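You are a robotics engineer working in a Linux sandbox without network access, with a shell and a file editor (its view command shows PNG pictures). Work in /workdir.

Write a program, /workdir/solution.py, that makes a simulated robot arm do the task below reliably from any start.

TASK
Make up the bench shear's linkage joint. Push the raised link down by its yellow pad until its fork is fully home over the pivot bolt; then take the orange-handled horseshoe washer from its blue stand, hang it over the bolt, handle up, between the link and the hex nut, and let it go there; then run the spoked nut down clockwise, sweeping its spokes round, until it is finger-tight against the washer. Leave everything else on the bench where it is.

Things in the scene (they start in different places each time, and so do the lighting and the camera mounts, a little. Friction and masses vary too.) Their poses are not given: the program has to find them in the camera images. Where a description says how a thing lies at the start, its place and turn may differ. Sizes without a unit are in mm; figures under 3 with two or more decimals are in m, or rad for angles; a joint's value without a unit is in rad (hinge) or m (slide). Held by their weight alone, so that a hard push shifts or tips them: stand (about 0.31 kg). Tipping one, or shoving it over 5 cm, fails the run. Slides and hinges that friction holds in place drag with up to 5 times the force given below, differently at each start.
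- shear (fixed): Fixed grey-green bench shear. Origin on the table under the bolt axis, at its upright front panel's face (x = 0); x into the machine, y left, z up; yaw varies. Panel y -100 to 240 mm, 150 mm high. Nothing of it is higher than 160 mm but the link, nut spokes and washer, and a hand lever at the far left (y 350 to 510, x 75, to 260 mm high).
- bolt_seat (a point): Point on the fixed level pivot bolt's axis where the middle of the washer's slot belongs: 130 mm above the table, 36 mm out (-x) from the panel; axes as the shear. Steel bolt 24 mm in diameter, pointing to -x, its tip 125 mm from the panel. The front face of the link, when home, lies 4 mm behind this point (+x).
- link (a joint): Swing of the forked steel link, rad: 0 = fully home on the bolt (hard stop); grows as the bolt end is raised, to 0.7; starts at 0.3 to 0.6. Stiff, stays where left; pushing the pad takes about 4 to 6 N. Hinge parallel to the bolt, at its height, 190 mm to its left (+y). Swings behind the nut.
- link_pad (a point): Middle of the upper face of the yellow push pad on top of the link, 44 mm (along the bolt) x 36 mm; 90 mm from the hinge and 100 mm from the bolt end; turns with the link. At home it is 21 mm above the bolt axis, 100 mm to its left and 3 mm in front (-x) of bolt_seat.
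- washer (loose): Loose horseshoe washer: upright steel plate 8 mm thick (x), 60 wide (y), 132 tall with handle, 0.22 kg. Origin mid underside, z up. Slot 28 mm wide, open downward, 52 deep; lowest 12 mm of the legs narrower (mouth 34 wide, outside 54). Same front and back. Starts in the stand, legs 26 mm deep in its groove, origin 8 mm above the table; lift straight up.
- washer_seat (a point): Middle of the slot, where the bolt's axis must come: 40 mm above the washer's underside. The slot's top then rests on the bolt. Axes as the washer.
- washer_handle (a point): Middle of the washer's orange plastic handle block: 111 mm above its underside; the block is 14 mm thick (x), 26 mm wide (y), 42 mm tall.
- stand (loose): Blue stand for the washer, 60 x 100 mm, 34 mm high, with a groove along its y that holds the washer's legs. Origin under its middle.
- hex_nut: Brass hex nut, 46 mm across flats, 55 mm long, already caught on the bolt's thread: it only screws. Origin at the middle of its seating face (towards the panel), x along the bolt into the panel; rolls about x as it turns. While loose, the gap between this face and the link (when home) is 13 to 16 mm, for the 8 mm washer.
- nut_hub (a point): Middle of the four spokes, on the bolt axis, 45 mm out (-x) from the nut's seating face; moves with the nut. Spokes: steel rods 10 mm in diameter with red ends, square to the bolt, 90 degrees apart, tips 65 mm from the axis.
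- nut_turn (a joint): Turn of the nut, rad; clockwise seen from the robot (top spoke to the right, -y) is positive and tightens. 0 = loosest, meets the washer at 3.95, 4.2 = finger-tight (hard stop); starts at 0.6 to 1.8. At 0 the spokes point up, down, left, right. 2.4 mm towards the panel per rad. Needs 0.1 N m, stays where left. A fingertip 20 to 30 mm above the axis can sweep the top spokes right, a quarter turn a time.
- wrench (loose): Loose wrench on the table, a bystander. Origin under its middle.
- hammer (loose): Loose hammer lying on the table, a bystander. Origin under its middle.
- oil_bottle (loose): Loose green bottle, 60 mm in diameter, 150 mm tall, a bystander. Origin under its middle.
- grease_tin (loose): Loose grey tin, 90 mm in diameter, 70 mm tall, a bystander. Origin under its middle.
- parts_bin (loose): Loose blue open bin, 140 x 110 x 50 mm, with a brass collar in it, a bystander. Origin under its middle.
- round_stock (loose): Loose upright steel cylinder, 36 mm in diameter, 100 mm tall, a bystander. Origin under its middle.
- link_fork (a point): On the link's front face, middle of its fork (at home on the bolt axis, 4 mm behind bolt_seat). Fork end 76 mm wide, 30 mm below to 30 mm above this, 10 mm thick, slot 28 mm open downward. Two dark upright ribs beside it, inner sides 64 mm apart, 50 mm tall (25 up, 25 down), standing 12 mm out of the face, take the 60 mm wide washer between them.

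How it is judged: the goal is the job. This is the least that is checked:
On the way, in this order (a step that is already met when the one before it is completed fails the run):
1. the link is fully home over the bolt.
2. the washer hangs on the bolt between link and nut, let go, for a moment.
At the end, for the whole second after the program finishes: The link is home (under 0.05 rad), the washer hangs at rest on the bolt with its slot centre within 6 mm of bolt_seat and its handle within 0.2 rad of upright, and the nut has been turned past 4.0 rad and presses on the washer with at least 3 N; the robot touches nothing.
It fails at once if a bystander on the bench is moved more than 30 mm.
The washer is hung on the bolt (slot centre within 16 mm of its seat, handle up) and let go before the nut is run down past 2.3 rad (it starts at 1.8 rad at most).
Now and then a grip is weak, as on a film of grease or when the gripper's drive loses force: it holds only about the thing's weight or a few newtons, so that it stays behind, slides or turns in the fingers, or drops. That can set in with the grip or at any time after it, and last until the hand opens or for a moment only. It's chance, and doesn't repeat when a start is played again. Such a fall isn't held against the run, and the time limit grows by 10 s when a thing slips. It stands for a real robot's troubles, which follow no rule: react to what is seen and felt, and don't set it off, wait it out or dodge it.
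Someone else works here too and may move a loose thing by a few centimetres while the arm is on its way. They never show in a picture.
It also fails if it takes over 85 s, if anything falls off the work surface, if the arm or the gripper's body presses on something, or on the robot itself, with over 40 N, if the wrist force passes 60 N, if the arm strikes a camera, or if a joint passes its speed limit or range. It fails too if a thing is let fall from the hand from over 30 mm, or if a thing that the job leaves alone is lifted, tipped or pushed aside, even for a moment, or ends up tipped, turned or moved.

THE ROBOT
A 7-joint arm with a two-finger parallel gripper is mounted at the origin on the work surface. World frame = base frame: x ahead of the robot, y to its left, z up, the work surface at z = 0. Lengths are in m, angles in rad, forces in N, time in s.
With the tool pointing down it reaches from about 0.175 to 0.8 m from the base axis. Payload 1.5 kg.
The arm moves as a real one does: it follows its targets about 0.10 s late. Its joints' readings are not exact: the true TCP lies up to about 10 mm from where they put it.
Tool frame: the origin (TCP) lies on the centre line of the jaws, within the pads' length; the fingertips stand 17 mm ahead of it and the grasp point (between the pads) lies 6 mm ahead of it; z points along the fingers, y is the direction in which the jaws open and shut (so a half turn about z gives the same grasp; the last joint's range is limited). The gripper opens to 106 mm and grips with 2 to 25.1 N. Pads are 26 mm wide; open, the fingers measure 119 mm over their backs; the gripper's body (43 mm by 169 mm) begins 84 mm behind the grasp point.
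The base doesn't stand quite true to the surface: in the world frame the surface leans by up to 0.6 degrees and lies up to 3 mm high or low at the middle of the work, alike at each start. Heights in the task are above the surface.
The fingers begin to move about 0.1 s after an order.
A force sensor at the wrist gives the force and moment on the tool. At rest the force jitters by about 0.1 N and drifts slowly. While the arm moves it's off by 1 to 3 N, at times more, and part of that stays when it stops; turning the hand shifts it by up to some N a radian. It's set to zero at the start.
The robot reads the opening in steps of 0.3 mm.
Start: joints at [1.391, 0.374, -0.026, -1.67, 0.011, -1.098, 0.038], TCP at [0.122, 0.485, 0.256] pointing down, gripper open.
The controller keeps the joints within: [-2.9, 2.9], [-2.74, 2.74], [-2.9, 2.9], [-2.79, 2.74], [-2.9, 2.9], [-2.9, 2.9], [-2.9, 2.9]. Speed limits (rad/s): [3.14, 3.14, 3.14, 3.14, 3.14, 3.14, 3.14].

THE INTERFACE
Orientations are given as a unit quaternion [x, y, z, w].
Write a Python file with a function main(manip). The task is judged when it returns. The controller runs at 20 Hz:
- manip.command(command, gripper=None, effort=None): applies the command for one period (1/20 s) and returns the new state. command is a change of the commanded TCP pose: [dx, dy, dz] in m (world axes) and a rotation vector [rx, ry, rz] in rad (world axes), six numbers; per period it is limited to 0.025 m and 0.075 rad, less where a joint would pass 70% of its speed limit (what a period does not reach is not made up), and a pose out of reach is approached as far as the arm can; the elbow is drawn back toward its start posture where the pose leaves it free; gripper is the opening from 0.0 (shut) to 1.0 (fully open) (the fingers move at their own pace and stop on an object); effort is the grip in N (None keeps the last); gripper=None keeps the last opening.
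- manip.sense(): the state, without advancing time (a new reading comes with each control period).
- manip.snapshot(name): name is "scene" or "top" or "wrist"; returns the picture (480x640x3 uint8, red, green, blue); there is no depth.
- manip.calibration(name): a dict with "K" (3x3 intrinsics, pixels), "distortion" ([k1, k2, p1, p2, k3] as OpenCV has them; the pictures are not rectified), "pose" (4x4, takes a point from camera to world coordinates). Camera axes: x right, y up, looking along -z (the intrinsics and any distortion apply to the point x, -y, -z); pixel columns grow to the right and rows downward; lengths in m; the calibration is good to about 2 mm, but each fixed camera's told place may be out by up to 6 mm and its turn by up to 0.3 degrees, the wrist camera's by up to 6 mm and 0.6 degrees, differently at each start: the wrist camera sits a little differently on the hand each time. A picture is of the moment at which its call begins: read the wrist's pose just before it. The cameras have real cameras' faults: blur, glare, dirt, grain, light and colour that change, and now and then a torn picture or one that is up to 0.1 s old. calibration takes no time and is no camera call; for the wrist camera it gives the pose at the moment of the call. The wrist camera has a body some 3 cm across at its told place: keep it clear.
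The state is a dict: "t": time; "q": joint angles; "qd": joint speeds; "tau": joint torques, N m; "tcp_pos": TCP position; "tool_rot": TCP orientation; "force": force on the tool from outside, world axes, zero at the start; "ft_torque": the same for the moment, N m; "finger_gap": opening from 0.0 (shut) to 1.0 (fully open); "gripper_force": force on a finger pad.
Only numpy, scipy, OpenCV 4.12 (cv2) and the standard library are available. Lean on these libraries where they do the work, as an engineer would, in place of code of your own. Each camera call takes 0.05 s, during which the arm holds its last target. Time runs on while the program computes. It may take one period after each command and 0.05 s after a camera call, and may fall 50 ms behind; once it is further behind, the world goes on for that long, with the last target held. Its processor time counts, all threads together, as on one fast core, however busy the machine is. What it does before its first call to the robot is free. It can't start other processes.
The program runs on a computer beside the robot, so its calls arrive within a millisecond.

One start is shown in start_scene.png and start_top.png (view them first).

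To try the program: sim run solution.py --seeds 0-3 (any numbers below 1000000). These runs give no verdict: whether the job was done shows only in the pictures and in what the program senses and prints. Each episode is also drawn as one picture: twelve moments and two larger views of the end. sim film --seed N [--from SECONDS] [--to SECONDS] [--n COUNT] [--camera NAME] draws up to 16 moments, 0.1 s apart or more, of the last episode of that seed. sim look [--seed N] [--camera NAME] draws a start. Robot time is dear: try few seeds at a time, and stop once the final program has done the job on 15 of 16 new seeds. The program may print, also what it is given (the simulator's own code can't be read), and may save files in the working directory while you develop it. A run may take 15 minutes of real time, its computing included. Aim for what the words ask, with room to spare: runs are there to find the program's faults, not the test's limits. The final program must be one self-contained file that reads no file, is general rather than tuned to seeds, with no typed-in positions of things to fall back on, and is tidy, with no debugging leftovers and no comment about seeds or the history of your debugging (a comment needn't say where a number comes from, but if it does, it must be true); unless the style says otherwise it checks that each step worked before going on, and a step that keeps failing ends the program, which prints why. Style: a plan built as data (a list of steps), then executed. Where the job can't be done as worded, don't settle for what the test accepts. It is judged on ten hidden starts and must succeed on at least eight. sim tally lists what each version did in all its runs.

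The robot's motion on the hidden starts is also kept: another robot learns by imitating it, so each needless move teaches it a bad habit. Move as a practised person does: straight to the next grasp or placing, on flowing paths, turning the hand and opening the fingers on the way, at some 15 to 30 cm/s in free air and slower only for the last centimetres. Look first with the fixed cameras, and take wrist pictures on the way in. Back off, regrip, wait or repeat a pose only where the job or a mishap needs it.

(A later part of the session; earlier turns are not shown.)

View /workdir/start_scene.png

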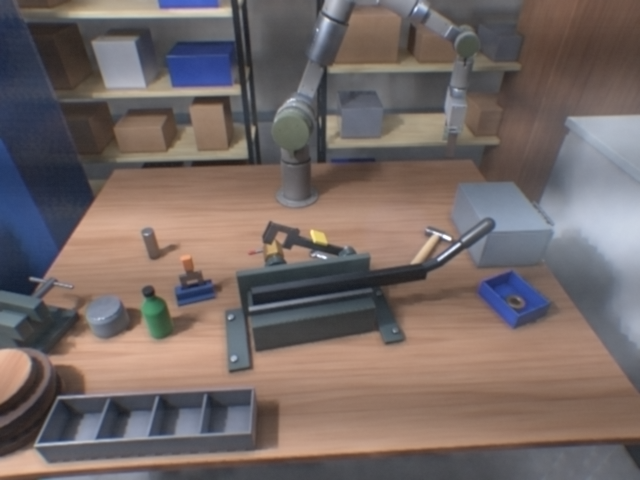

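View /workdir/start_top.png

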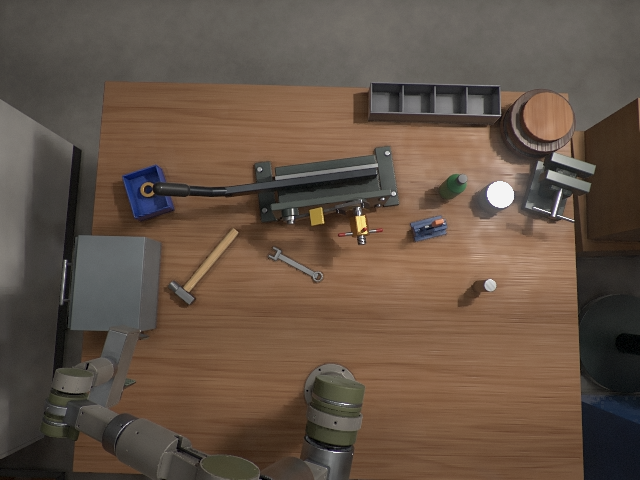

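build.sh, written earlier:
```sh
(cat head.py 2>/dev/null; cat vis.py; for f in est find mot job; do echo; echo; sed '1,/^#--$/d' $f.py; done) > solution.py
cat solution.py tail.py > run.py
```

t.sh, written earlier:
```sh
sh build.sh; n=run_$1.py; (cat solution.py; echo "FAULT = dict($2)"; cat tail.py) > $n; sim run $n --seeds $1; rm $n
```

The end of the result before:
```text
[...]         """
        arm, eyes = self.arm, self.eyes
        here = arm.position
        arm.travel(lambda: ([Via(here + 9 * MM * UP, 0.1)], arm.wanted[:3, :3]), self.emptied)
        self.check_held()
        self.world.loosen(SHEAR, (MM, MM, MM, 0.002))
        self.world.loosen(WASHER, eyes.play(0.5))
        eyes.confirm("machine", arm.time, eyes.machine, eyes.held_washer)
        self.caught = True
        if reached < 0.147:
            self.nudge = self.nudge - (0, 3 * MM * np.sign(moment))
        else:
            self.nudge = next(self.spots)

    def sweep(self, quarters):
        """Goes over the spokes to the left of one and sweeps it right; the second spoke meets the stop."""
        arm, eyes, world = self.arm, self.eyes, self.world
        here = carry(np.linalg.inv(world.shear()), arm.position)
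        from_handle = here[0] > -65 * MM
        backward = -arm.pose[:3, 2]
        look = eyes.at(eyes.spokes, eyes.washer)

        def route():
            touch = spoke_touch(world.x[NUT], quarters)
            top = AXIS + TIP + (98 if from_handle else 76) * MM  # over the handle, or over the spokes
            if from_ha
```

```bash
cd /workdir && cat build.sh t.sh && cat head.py mot.py job.py
```

```bash
cd /workdir && cat vis.py est.py
```

```bash
cd /workdir && cat find.py; sim tally
```

```text
(cat head.py 2>/dev/null; cat vis.py; for f in est find mot job; do echo; echo; sed '1,/^#--$/d' $f.py; done) > solution.py
cat solution.py tail.py > run.py
sh build.sh; n=run_$1.py; (cat solution.py; echo "FAULT = dict($2)"; cat tail.py) > $n; sim run $n --seeds $1; rm $n
"""Makes up the bench shear's linkage joint: link home, washer on the bolt, nut finger-tight.

The overhead camera finds the things by colour; from there edge models of the shear, the stand, the washer
and the robot's own fingers are fitted to wrist pictures taken on the move. Contacts are judged by wrist force.
The job itself is the list PLAN at the end of the file.
"""
from find import *
#--
# ---------------------------------------------------------------- motion

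LAG = 0.11
FAST, ACCELERATION, TURN_RATE = 0.26, 0.7, 1.35
FIRM, LIGHT = 25.0, 5.0
TIP, HALF_FINGER = 17 * MM, 13 * MM
SENSOR = 0.15  # how far the force sensor sits behind the TCP
POINT_DOWN = np.array([[0.0, -1, 0], [-1, 0, 0], [0, 0, -1]])  # jaws along x, camera on the -y side


class Via(NamedTuple):
    """A point of a route, with what holds on the way to it."""
    position: np.ndarray
    speed: float = FAST
    blend: float = 0.0  # the corner is rounded from this far before the point
    turn: bool = True  # the hand may turn
    look: Callable = None  # takes a wrist picture; called about three times a second
    jaws: float = None  # opening, m


def heading(pose):
    """Direction of the tool's x axis on the table, continuous over the last joint's range."""
    azimuth = np.arctan2(pose[1, 3], pose[0, 3])
    return azimuth + wrapped(np.arctan2(pose[0, 1], -pose[1, 1]) - azimuth)


def turned(start, goal, share):
    """Orientation on the way from start to goal, going round the way the last joint can."""
    swing = heading(goal) - heading(start)
    rest = rotvec_of(yawed(0, 0, 0, -swing) @ goal @ np.linalg.inv(start))
    return (yawed(0, 0, 0, share * swing) @ frame(rotvec=share * rest))[:3, :3] @ start[:3, :3]


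def schedule(points, vias, turn_angle, end_speed):
    """Times a route with rounded corners.

    Returns sample times, each sample's weights on the points, its leg, and the share of the turn done.
    """
    corner = np.eye(len(points))
    lengths = np.linalg.norm(np.diff(points, axis=0), axis=1) + 1e-6
    blends = np.array([0] + [v.blend for v in vias[:-1]] + [0])
    room = np.minimum(1, lengths / (blends[:-1] + blends[1:] + 1e-9))
    u = np.linspace(0, 1, 21)[1:, None]
    weights, legs = [corner[:1]], [0]
    for i in range(len(vias)):
        end = corner[i + 1] + (corner[i] - corner[i + 1]) * blends[i + 1] * room[i] / lengths[i]
        weights.append((1 - u) * weights[-1][-1] + u * end)
        legs += [i] * 20
        if blends[i + 1]:
            out = corner[i + 1] + (corner[i + 2] - corner[i + 1]) * blends[i + 1] * room[i + 1] / lengths[i + 1]
            weights.append((1 - u) ** 2 * end + 2 * u * (1 - u) * corner[i + 1] + u ** 2 * out)
            legs += [i] * 10 + [i + 1] * 10
    weights, legs = np.vstack(weights), np.array(legs)
    keep = np.r_[True, np.linalg.norm(np.diff(weights @ points, axis=0), axis=1) > 1e-7]
    keep[[1, 2]] = True
    weights, legs = weights[keep], legs[keep]
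    steps = np.diff(weights @ points, axis=0)
    ds = np.linalg.norm(steps, axis=1) + 1e-7
    bend = np.linalg.norm(np.diff(unit(steps), axis=0), axis=1) / (ds[1:] + ds[:-1]) * 2
    turning = np.array([v.turn for v in vias])[legs[1:]]
    limit = np.array([v.speed for v in vias])[legs]
    limit[1:][turning] = np.minimum(limit[1:][turning], ds[turning].sum() * TURN_RATE / (1.15 * turn_angle + 1e-6))
    limit[1:-1] = np.minimum(limit[1:-1], np.sqrt(ACCELERATION / (bend + 1e-6)))
    limit[0], limit[-1] = 0, end_speed
    gain = 2 * ACCELERATION * np.r_[0, np.cumsum(ds)]
    speed = np.sqrt(np.maximum(0, np.minimum(np.minimum.accumulate(limit ** 2 - gain) + gain,
                                             np.minimum.accumulate((limit ** 2 + gain)[::-1])[::-1] - gain)))
    dt = 2 * ds / (speed[1:] + speed[:-1] + 1e-6)
    clock = np.cumsum(dt * turning) - dt * turning / 2
    total = (dt * turning).sum()
    progress = np.cumsum(dt * turning * np.clip(np.minimum(clock, total - clock) / 0.4, 0.01, 1))
    return np.r_[0, np.cumsum(dt)], weights, legs, np.r_[0, progress / (progress[-1] + 1e-12)]


class Arm:
    def __init__(self, manip):
        self.manip, self.state = manip, manip.sense()
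        self.wanted = tool_frame(self.state)
        self.sent = self.wanted.copy()
        self.trim = np.zeros(3)  # added to the target to make up for sag and friction
        self.trail = deque([(self.state["t"], *self.position)], maxlen=8)
        self.twist, self.tare = np.zeros(6), np.zeros(6)
        self.effort, self.steady = FIRM, 0
        self.chores = deque()  # picture work, done one piece per control period

    @property
    def time(self):
        return self.state["t"]

    @property
    def position(self):
        return np.array(self.state["tcp_pos"])

    @property
    def pose(self):
        return tool_frame(self.state)

    @property
    def gap(self):
        return self.state["finger_gap"] * 106 * MM

    @property
    def force(self):
        return np.array(self.state["force"]) - self.tare[:3]

    @property
    def moment(self):
        """About the TCP."""
        return np.array(self.state["ft_torque"]) - self.tare[3:] - np.cross(SENSOR * self.pose[:3, 2], self.force)

    def zero_force(self):
        self.tare = np.r_[self.state["force"], self.state["ft_torque"]]

    def note(self, state):
        before, elapsed = self.pose, state["t"] - self.state["t"]
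        self.state = state
        if elapsed > 0:
            self.twist = np.r_[self.position - before[:3, 3], rotvec_of(self.pose @ np.linalg.inv(before))] / elapsed

    def tick(self, jaws=None, free=False):
        """One control period toward the wanted pose; in free air, what the arm falls short by is made up."""
        shift = self.wanted[:3, 3] + self.trim - self.sent[:3, 3]
        turn = rotvec_of(self.wanted @ np.linalg.inv(self.sent))
        shift *= min(1, 0.0249 / (np.linalg.norm(shift) + 1e-12))
        turn *= min(1, 0.0749 / (np.linalg.norm(turn) + 1e-12))
        self.sent[:3, :3] = frame(rotvec=turn)[:3, :3] @ self.sent[:3, :3]
        self.sent[:3, 3] += shift
        self.note(self.manip.command([*shift, *turn], None if jaws is None else jaws / (106 * MM), self.effort))
        self.trail.append((self.state["t"], *self.wanted[:3, 3]))
        if free and np.linalg.norm(self.twist[:3]) < 0.12:
            times, *coordinates = np.array(self.trail).T
            due = np.array([np.interp(self.state["t"] - LAG, times, c) for c in coordinates])
            self.trim += 0.12 * np.clip(due - self.position, -3 * MM, 3 * MM)
        self.steady = self.steady + 1 if np.linalg.norm(turn) < 0.004 else 0
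        astray = rotvec_of(self.pose @ np.linalg.inv(self.wanted))
        if free and self.steady > 5 and np.linalg.norm(astray) > 0.012:  # the controller has cut a turn short
            self.sent[:3, :3] = frame(rotvec=astray)[:3, :3] @ self.sent[:3, :3]
            self.steady = 0
        if self.chores:
            self.chores.popleft()()

    def hold(self, seconds, jaws=None):
        for _ in range(round(seconds / DT)):
            self.tick(jaws)

    def shut(self, effort=FIRM):
        """Closes the jaws until they rest on something."""
        self.effort = effort
        for i in range(30):
            gap = self.gap
            self.tick(0)
            if i > 3 and gap - self.gap < 0.5 * MM:
                break

    def open(self, gap):
        self.effort = FIRM
        for _ in range(20):
            self.tick(gap)
            if self.gap > gap - 8 * MM:
                break

    def relax(self):
        """Takes the load off a contact by wanting the hand where it is."""
        self.wanted[:3, 3] = self.position

    def finish_chores(self):
        while self.chores:
            self.tick()

    def picture(self, name):
        self.note(self.manip.sense())
        state, calibration = self.state, self.manip.calibration(name)
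        return View(name, self.manip.snapshot(name), calibration, state, self.twist * (name == "wrist"))

    def travel(self, route, stop=None, end_speed=0.0):
        """Follows route() -> (vias, final orientation), bending it as the estimates behind it change.

        Returns False if stop() ended it early.
        """
        start = self.wanted.copy()

        def current():
            vias, orientation = route()
            goal = frame(vias[-1].position)
            goal[:3, :3] = orientation
            return vias, np.array([start[:3, 3]] + [v.position for v in vias]), goal

        vias, points, goal = current()
        angle = np.hypot(heading(goal) - heading(start), np.linalg.norm(goal[:3, 2] - start[:3, 2]))
        times, weights, legs, shares = schedule(points, vias, angle, end_speed)
        clock, pace = 0.0, 1.0
        then = last_look = self.manip.sense()["t"] - DT
        while True:
            now = self.manip.sense()["t"]
            _, fresh_points, fresh_goal = current()
            change = fresh_points - points
            points += change * min(0.4, 5 * MM / (np.abs(change).max() + 1e-9))
            swing = rotvec_of(fresh_goal @ np.linalg.inv(goal))
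            goal[:3, :3] = frame(rotvec=swing * min(0.4, 0.04 / (np.linalg.norm(swing) + 1e-9)))[:3, :3] @ goal[:3, :3]
            owing = np.linalg.norm(change[-1]) + 0.04 * np.linalg.norm(swing)
            pace += 0.5 * (np.clip(2 - owing / (3 * MM + 0.008 * (times[-1] - clock) ** 2), 0, 1) - pace)
            clock, then = min(clock + pace * min(now - then, 2 * DT), times[-1]), now
            via = vias[legs[min(np.searchsorted(times, clock), len(legs) - 1)]]
            due = via.look and not self.chores and now - last_look > 0.32 and abs(self.twist[5]) < 0.6
            ahead = clock + (DT / 2 if due else 0)  # the arm holds its target during a picture
            self.wanted[:3, 3] = np.array([np.interp(ahead, times, w) for w in weights.T]) @ points
            self.wanted[:3, :3] = turned(start, goal, np.interp(ahead, times, shares))
            self.tick(via.jaws, free=clock > 0.5)
            if due:
                via.look()
                last_look = now
            if stop and stop():
                return False
            if clock >= times[-1] and (owing < 1 * MM or end_speed):
                return True

    def push_along(self, place, first, last, speed, hard_stop=None):
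        """Drives the TCP along place(angle) from the first angle to the last, against whatever drags on it.

        If a hard stop is due at some angle, it slows there and presses until the stop is felt.
        Returns the angle reached and whether it ended against a stop.
        """
        angles = np.linspace(first, last, 150)
        path = np.array([place(angle) for angle in angles])
        tangents = unit(np.gradient(path, axis=0))
        s = np.r_[0, np.cumsum(np.linalg.norm(np.diff(path, axis=0), axis=1))]
        end = s[-1] if hard_stop is None else s[np.abs(angles - hard_stop).argmin()]
        recent, drag, v = deque(maxlen=3), 0.0, 0.03
        for _ in range(160):
            i = np.linalg.norm(path - self.position, axis=1).argmin()
            miss = path[i] - self.position
            done = s[i] - miss @ tangents[i]
            load = -self.force @ tangents[i]
            recent.append(done)
            if end - done > 8 * MM:
                drag += 0.4 * (load - drag)
            stalled = len(recent) == 3 and done - recent[0] < 1.1 * MM
            blocked = np.linalg.norm(self.force) > 40 or (
                hard_stop is not None and end - done < 6 * MM and stalled and load > drag + 9)
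            if blocked or done > s[-1] - 2 * MM:
                break
            v = min(v + 0.02, speed, max(0.025 if load < 25 else 0.015, 4 * (end - done - 3 * MM)))
            lead = tangents[min(np.searchsorted(s, done + v * LAG), len(s) - 1)]
            self.wanted[:3, 3] += v * DT * lead + 0.25 * (miss - (miss @ tangents[i]) * tangents[i])
            self.tick()
        self.relax()
        return np.interp(done, s, angles), bool(blocked)
from mot import *
#--
# ---------------------------------------------------------------- looking

def shows_handle(world, view, fit):
    return handle_shows(view, world.poses(view, fit.x)["washer"], fit.found["washer"])


class Eyes:
    """Keeps the world's estimate up to date from the pictures."""

    def __init__(self, arm):
        self.arm, self.world = arm, World()
        self.seen = dict.fromkeys(["machine", "stand", "washer"], -1.0)  # when the wrist camera last showed each
        self.misses = 0

    def fixed(self, name):
        self.arm.finish_chores()
        view = self.arm.picture(name)
        self.world.begin(view)
        return view

    def glance(self, *studies):
        """Takes a wrist picture; it is studied while the arm moves on."""
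        view = self.arm.picture("wrist")
        self.world.begin(view)
        self.arm.chores.extend(partial(study, view) for study in studies)

    def at(self, *studies):
        return partial(self.glance, *studies)

    def confirm(self, name, since, *studies):
        """Whether the thing has been seen since that time, looking again if need be."""
        self.arm.finish_chores()
        for _ in range(3):
            if self.seen[name] >= since:
                break
            self.arm.hold(0.1)
            self.glance(*studies)
            self.arm.finish_chores()
        return self.seen[name] >= since

    def fingers(self, view):
        self.world.accept(self.world.fit(view, FINGERS), 0.3, 0.45)

    def machine(self, view):
        if self.world.accept(self.world.fit(view, MACHINE), 0.22, 0.35):
            self.seen["machine"], self.misses = view.time, 0
        else:
            self.world.loosen(SHEAR, self.misses * np.array([1.5 * MM, 1.5 * MM, 1 * MM, 0.004]))
            self.misses = min(self.misses + 1, 3)

    def spokes(self, view):
        """Finds the nut's turn afresh if it is not about where it should have been pushed to."""
        world = self.world
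        turn = guess_turn(view, world.poses(view)["shear"], world.x[NUT] - 1.2)
        other = copy.deepcopy(world)
        other.reset(NUT, turn, 0.06)
        if abs(turn - world.x[NUT]) > 0.15 and (
                other.fit(view, MACHINE).found["nut"] > world.fit(view, MACHINE).found["nut"] + 0.08):
            world.reset(NUT, turn, 0.06)
        self.machine(view)

    def stand(self, view):
        """Follows the stand with the washer in it, or finds it anew if it has been moved."""
        world, trials = self.world, [self.world]
        place = world.x[STAND]
        for x, y, yaw in stand_candidates(view, world.eye(view), place[3])[:1]:
            if 7 * MM < np.hypot(x - place[0], y - place[1]) + 0.05 * abs(yaw - place[3]) < 0.15:
                trials.append(copy.deepcopy(world))
< truncated lines 329-524 >
...world
        began, here, look = arm.time, arm.position, eyes.at(eyes.stand)
        far = np.linalg.norm(here[:2] - world.x[STAND][:2]) > 0.06

        def grasp():
            return carry(world.stand() @ world.washer(), HANDLE - 2 * MM * UP)

        def route():
            handle = grasp()
            lifted, over = (np.r_[p[:2], world.x[SHEAR][2] + 0.255] for p in (here, handle))
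            sighted = over + (lifted - over) * min(0.13 / (np.linalg.norm(lifted - over) + MM), 0.6)
            way = [Via(lifted, 0.2, 0.05, turn=False, look=eyes.at(eyes.machine)), Via(sighted, jaws=55 * MM),
                   Via(over, blend=0.075, look=look)]
            return way * int(far) + [Via(handle + 50 * MM * UP, 0.16, 0.01, not far, look, 55 * MM),
                                Via(handle, 0.09, turn=False, look=look)], world.stand()[:3, :3] @ POINT_DOWN

        def unsafe():
            if arm.position[2] > grasp()[2] + 62 * MM or arm.time < began + 0.4:
                arm.zero_force()
            low = np.linalg.norm(arm.position - grasp()) < 62 * MM
            return low and (eyes.seen["stand"] < arm.time - 1.2 or arm.force[2] > 7)

        if not arm.travel(route, lambda: unsafe() or world.x[LINK] > 0.04):
            if world.x[LINK] > 0.04:
                raise Setback("the link does not look home", "push link")
            raise Setback("the washer is not where it was", "find washer")
        eyes.glance(eyes.fingers)
        arm.shut()
        self.take_in_hand(world.stand() @ world.washer())

    def take_in_hand(self, washer):
        """The pads centre and square the handle; the rest of its pose stays as it was seen."""
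        arm = self.arm
        held = np.linalg.inv(arm.pose) @ washer
        if not 11 * MM < arm.gap < 17 * MM or arm.state["gripper_force"] < FIRM / 2:
            raise Setback("the jaws have no firm hold of the handle", "find washer")
        pose = frame(carry(held, HANDLE) * (1, 0, 1))
        pose[:3, :3] = POINT_DOWN @ frame(rotvec=rotvec_of(POINT_DOWN.T @ held[:3, :3]) * (1, 0, 0))[:3, :3]
        self.world.give_washer("tool", pose @ frame(-HANDLE), (0.4 * MM, 0.7 * MM, 1 * MM, 0.005, 0.005, 0.005))

    def hand_for(self, height):
        """Tool pose that holds the washer upright in the gap with its underside at this height."""
        world = self.world
        place = world.shear() @ frame((gap_middle(world.x[NUT]) + self.nudge[0], self.nudge[1], height))
        either_face = [place @ yawed(0, 0, 0, yaw) @ np.linalg.inv(world.washer()) for yaw in (0, np.pi)]
        return min(either_face, key=lambda pose: abs(wrapped(heading(pose) - world.x[SHEAR][3] + np.pi / 4)))

    def carry_washer(self):
        arm, eyes = self.arm, self.eyes
        began, here, look = arm.time, arm.position, eyes.at(eyes.machine, eyes.held_washer)
        arm.zero_force()

        def route():
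            over, entry = self.hand_for(0.21)[:3, 3], self.hand_for(0.17)
            way = over - here
            across = np.linalg.norm(way[:2]) + MM
            crest = here + way * (*[np.clip(1 - 0.15 / across, 0.05, 0.4)] * 2, 1)
            sighted = over - way * (1, 1, 0) * min(0.07 / across, 0.5)
            return [Via(here + 55 * MM * UP, 0.14, 0.02, turn=False, look=eyes.at(eyes.held_washer)),
                    Via(crest, blend=0.05), Via(sighted), Via(over, blend=0.035, look=look),
                    Via(entry[:3, 3], 0.06, turn=False, look=look)], entry[:3, :3]

        arrived = arm.travel(route, lambda: self.emptied() or self.bumped(), end_speed=0.03)
        self.check_held()
        if not arrived:
            arm.relax()
            raise Setback("the washer has run into something")
        recent = max(began, arm.time - 1.0)
        if min(eyes.seen["machine"], eyes.seen["washer"]) < recent:
            if not all(eyes.confirm(name, recent, eyes.machine, eyes.held_washer) for name in ("machine", "washer")):
                print("the pictures are poor: feeling for the gap")

    def hang_washer(self):
        arm, eyes, world = self.arm, self.eyes, self.world

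        def height():
            return (np.linalg.inv(world.shear()) @ arm.pose @ world.washer())[2, 3]

        def route():
            stages = [(0.138, 0.045), (0.1, 0.09), (SEATED - 10 * MM, 0.03)]
            stages = [(start, 0.04)] * self.caught + [stage for stage in stages if stage[0] < start]
            return [Via(self.hand_for(z)[:3, 3], speed) for z, speed in stages], self.hand_for(0)[:3, :3]

        start = height()
        arm.zero_force()
        arm.travel(route, lambda: arm.force[2] > 4 or self.emptied())
        moment = arm.moment - np.cross(arm.pose[:3, :3] @ world.washer()[:3, 3], arm.force)
        arm.relax()
        self.check_held()
        eyes.glance(eyes.held_washer)
        arm.finish_chores()
        reached = height()
        if reached > SEATED + 16 * MM:
            self.try_elsewhere(reached, moment @ world.shear()[:3, 0])
            raise Setback(f"the washer has caught {(reached - SEATED) / MM:.0f} mm above its seat")
        arm.open(arm.gap + 16 * MM)
        self.released = arm.time
        world.washer_on_bolt(gap_middle(world.x[NUT]) + self.nudge[0])

    def try_elsewhere(self, reached, moment):
        """Eases the caught washer off, looks again and picks the next spot.

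        Low down it has caught on a rib, and the moment about the bolt tells which; higher up it missed the gap.
        """
        arm, eyes = self.arm, self.eyes
        here = arm.position
        arm.travel(lambda: ([Via(here + 9 * MM * UP, 0.1)], arm.wanted[:3, :3]), self.emptied)
        self.check_held()
        self.world.loosen(SHEAR, (MM, MM, MM, 0.002))
        self.world.loosen(WASHER, eyes.play(0.5))
        eyes.confirm("machine", arm.time, eyes.machine, eyes.held_washer)
        self.caught = True
        if reached < 0.147:
            self.nudge = self.nudge - (0, 3 * MM * np.sign(moment))
        else:
            self.nudge = next(self.spots)

    def sweep(self, quarters):
        """Goes over the spokes to the left of one and sweeps it right; the second spoke meets the stop."""
        arm, eyes, world = self.arm, self.eyes, self.world
        here = carry(np.linalg.inv(world.shear()), arm.position)
        from_handle = here[0] > -65 * MM
        backward = -arm.pose[:3, 2]
        look = eyes.at(eyes.spokes, eyes.washer)

        def route():
            touch = spoke_touch(world.x[NUT], quarters)
            top = AXIS + TIP + (98 if from_handle else 76) * MM  # over the handle, or over the spokes
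            if from_handle:
                away = Via(self.at_shear(here) + 64 * MM * backward, 0.2, 0.022, False, eyes.at(eyes.washer))
            else:
                away = Via(self.at_shear((touch[0], here[1] + 8 * MM, max(top, here[2]))), 0.2, 0.025)
            return [away, Via(self.at_shear((touch[0], touch[1] + 12 * MM, top)), 0.2, 0.022, jaws=0),
                    Via(self.at_shear(touch + (0, 11 * MM, 0)), 0.11, 0.006, False, look),
                    Via(self.at_shear(touch + (0, 4 * MM, 0)), 0.06, turn=False)], self.square()

        arm.travel(route, end_speed=0.04)
        if eyes.seen["washer"] < self.released and not eyes.confirm("washer", self.released, eyes.machine, eyes.washer):
            raise Setback("the washer does not hang on the bolt", "find washer")
        if quarters == 2 and world.x[NUT] < 2.2:
            raise Setback("the first spoke has not come round", "first sweep")
        arm.zero_force()
        end, final = LAST_LEAN + quarters * np.pi / 2, quarters == 2
        turn, stopped = arm.push_along(lambda a: self.at_shear(spoke_touch(a, quarters)), world.x[NUT] - 0.15,
                                       end + (0.17 if final else 0.04), 0.1, end if final else None)
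        print(f"nut swept to {turn:.2f} rad, pressing with {np.linalg.norm(arm.force):.0f} N")
        world.reset(NUT, min(turn, NUT_TIGHT), 0.06)
        if turn < end - 0.15 or stopped != final:
            raise Setback(f"the sweep ended at {turn:.2f} rad {'against' if stopped else 'without'} a stop")

    def withdraw(self):
        arm, eyes, world = self.arm, self.eyes, self.world
        clear = arm.position + world.shear()[:3, :3] @ (0, 25 * MM, 90 * MM)
        world.washer_on_bolt(-36 * MM)
        arm.travel(lambda: ([Via(clear, 0.2)], self.square()))
        since = arm.time
        if not all(eyes.confirm(name, since, eyes.spokes, eyes.washer) for name in ("machine", "washer")):
            print("the last pictures do not confirm what was felt")
        elif world.x[NUT] < 4.05:
            raise Setback(f"the nut shows only {world.x[NUT]:.2f} rad", "last sweep")
        else:
            washer = world.washer()
            off_seat = np.linalg.norm(carry(washer, 40 * MM * UP) - (-36 * MM, 0, AXIS))
            print(f"seen: link {world.x[LINK]:.3f} rad, nut {world.x[NUT]:.2f} rad, "
                  f"washer {off_seat / MM:.1f} mm from its seat and leaning {np.arccos(washer[2, 2]):.2f} rad")

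    def find_washer(self):
        """Opens the hand and looks for the washer in the stand, on the bolt and on the table."""
        arm, eyes, world = self.arm, self.eyes, self.world
        lost_at = arm.position
        arm.relax()
        arm.open(55 * MM)
        self.aim_at_middle()
        world.loosen(NUT, 0.1)
        over_bolt = np.linalg.norm((lost_at - self.at_shear((-0.06, 0.02, 0)))[:2]) < 0.09
        between = (self.at_shear((-0.12, -0.05, 0)) + world.stand()[:3, 3]) / 2
        upright = yawed(0, 0, 0, heading(arm.pose) + np.pi / 2)[:3, :3] @ POINT_DOWN
        for lookout in (lost_at + 30 * MM * UP, np.r_[lost_at[:2], 0.36], np.r_[between[:2], 0.4]):
            arm.travel(lambda: ([Via(lookout, 0.2)], upright))
            arm.hold(0.15)
            for camera in ("wrist", "top", "scene"):
                view = eyes.fixed(camera)
                if eyes.find_stand(view):
                    eyes.seen["stand"] = view.time
                    return "grasp washer"
                if eyes.find_fallen(view, lost_at):
                    return "pick up washer"
                if camera == "wrist" and over_bolt and eyes.find_hung(view):
                    self.released = arm.time + DT
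                    return "first sweep"
        raise Setback("the washer is not to be seen lying anywhere it could be taken from")

    def pinch(self, side, tilt):
        """Tool pose for taking the fallen washer's handle by its narrow sides."""
        washer = self.world.washer()
        pose = yawed(*carry(washer, HANDLE), np.arctan2(washer[1, 2], washer[0, 2]) + side * np.pi / 2)
        pose[:3, :3] = pose[:3, :3] @ POINT_DOWN @ frame(rotvec=(0, tilt, 0))[:3, :3]
        pose[:3, 3] -= TIP * pose[:3, 2] + (7 * MM - HALF_FINGER * abs(np.sin(tilt))) * UP
        return pose

    def choose_pinch(self):
        """The most upright pinch, with the least turn of the wrist, that leaves the hand clear of the shear."""
        shear = self.world.shear()
        bodies = {"shear": shear, "link": shear @ link_frame(0), "nut": shear @ nut_frame(self.world.x[NUT])}
        options = []
        for side, tilt in itertools.product((1, -1), (0, 0.25, -0.25, 0.5, -0.5)):
            pose = self.pinch(side, tilt)
            swept = np.vstack([carry(pose, HAND) + lift * UP for lift in np.arange(0, 0.2, 0.02)])
            clearance = min(SHAPES[name].clearance(carry(np.linalg.inv(T), swept)) for name, T in bodies.items())
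            wrist = abs(heading(pose) - np.arctan2(pose[1, 3], pose[0, 3]))
            if clearance > 5 * MM and wrist < 2.6:
                options.append((abs(tilt), wrist, side, tilt))
        if not options:
            raise Setback("the washer lies too close to the shear for the hand")
        return min(options)[2:]

    def pick_up_washer(self):
        """Pinches the fallen washer's handle lightly and raises it, so that it swings down between the pads."""
        arm, eyes, world = self.arm, self.eyes, self.world
        choice, look = self.choose_pinch(), eyes.at(eyes.washer)
        level = max(arm.position[2] - 0.05, 0.26)
        world.loosen(WASHER, (2 * MM, 5 * MM, 5 * MM, 0.04, 0.02, 0.02))

        def route():
            pose = self.pinch(*choice)
            return [Via(np.r_[pose[:2, 3], level], blend=0.04, jaws=48 * MM, look=look),
                    Via(pose[:3, 3] + 20 * MM * UP, 0.16, turn=False, look=look),
                    Via(pose[:3, 3] - 4 * MM * UP, 0.03, turn=False)], pose[:3, :3]

        def touched():
            if arm.position[2] > 0.22:
                arm.zero_force()
            return arm.force[2] > 5

        arm.travel(route, touched)
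        arm.relax()
        if arm.position[2] > self.pinch(*choice)[2, 3] + 8 * MM:
            raise Setback("the fingers cannot get down beside the handle", "find washer")
        arm.wanted[2, 3] += 1.5 * MM
        arm.shut(LIGHT)
        if not 22 * MM < arm.gap < 30 * MM:
            raise Setback("the jaws have missed the fallen washer's handle", "find washer")
        here = arm.position
        arm.travel(lambda: ([Via(here + 0.135 * UP, 0.1)], arm.wanted[:3, :3]), self.emptied)
        arm.shut()
        self.check_held()
        plumb = np.arctan2(-arm.pose[2, 0], -arm.pose[2, 2])
        hanging = frame((TIP - 4 * MM) * UP, (0, np.pi + plumb, 0)) @ frame(-HANDLE)
        for _ in range(3):
            if eyes.find_swung(eyes.fixed("wrist"), hanging, np.arange(-4, 5) * 0.07):
                return "carry washer"
        raise Setback("the washer's pose in the jaws cannot be made out", "find washer")


class Step(NamedTuple):
    name: str
    action: Callable  # may return the name of the step to go on with
    tries: int


PLAN = [Step("survey", Job.survey, 4),
        Step("push link", Job.push_link, 3),
        Step("grasp washer", Job.grasp_washer, 5),
        Step("carry washer", Job.carry_washer, 5),
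        Step("hang washer", Job.hang_washer, 12),
        Step("first sweep", partial(Job.sweep, quarters=1), 4),
        Step("last sweep", partial(Job.sweep, quarters=2), 4),
        Step("withdraw", Job.withdraw, 3)]
REMEDIES = [Step("find washer", Job.find_washer, 5),
            Step("pick up washer", Job.pick_up_washer, 3)]


def main(manip):
    job = Job(manip)
    steps = {step.name: step for step in PLAN + REMEDIES}
    following = {step.name: after.name for step, after in zip(PLAN, PLAN[1:])}
    tried, name, reason = Counter(), PLAN[0].name, None
    while name:
        if tried[name] == steps[name].tries:
            print(f"giving up: '{name}' was tried {tried[name]} times; last trouble: {reason}")
            return
        tried[name] += 1
        print(f"{job.arm.time:5.1f} s  {name}")
        try:
            name = steps[name].action(job) or following.get(name)
        except Setback as setback:
            print(f"{job.arm.time:5.1f} s  {name}: {setback}")
            name, reason = setback.resume or name, setback
    print("done")
```

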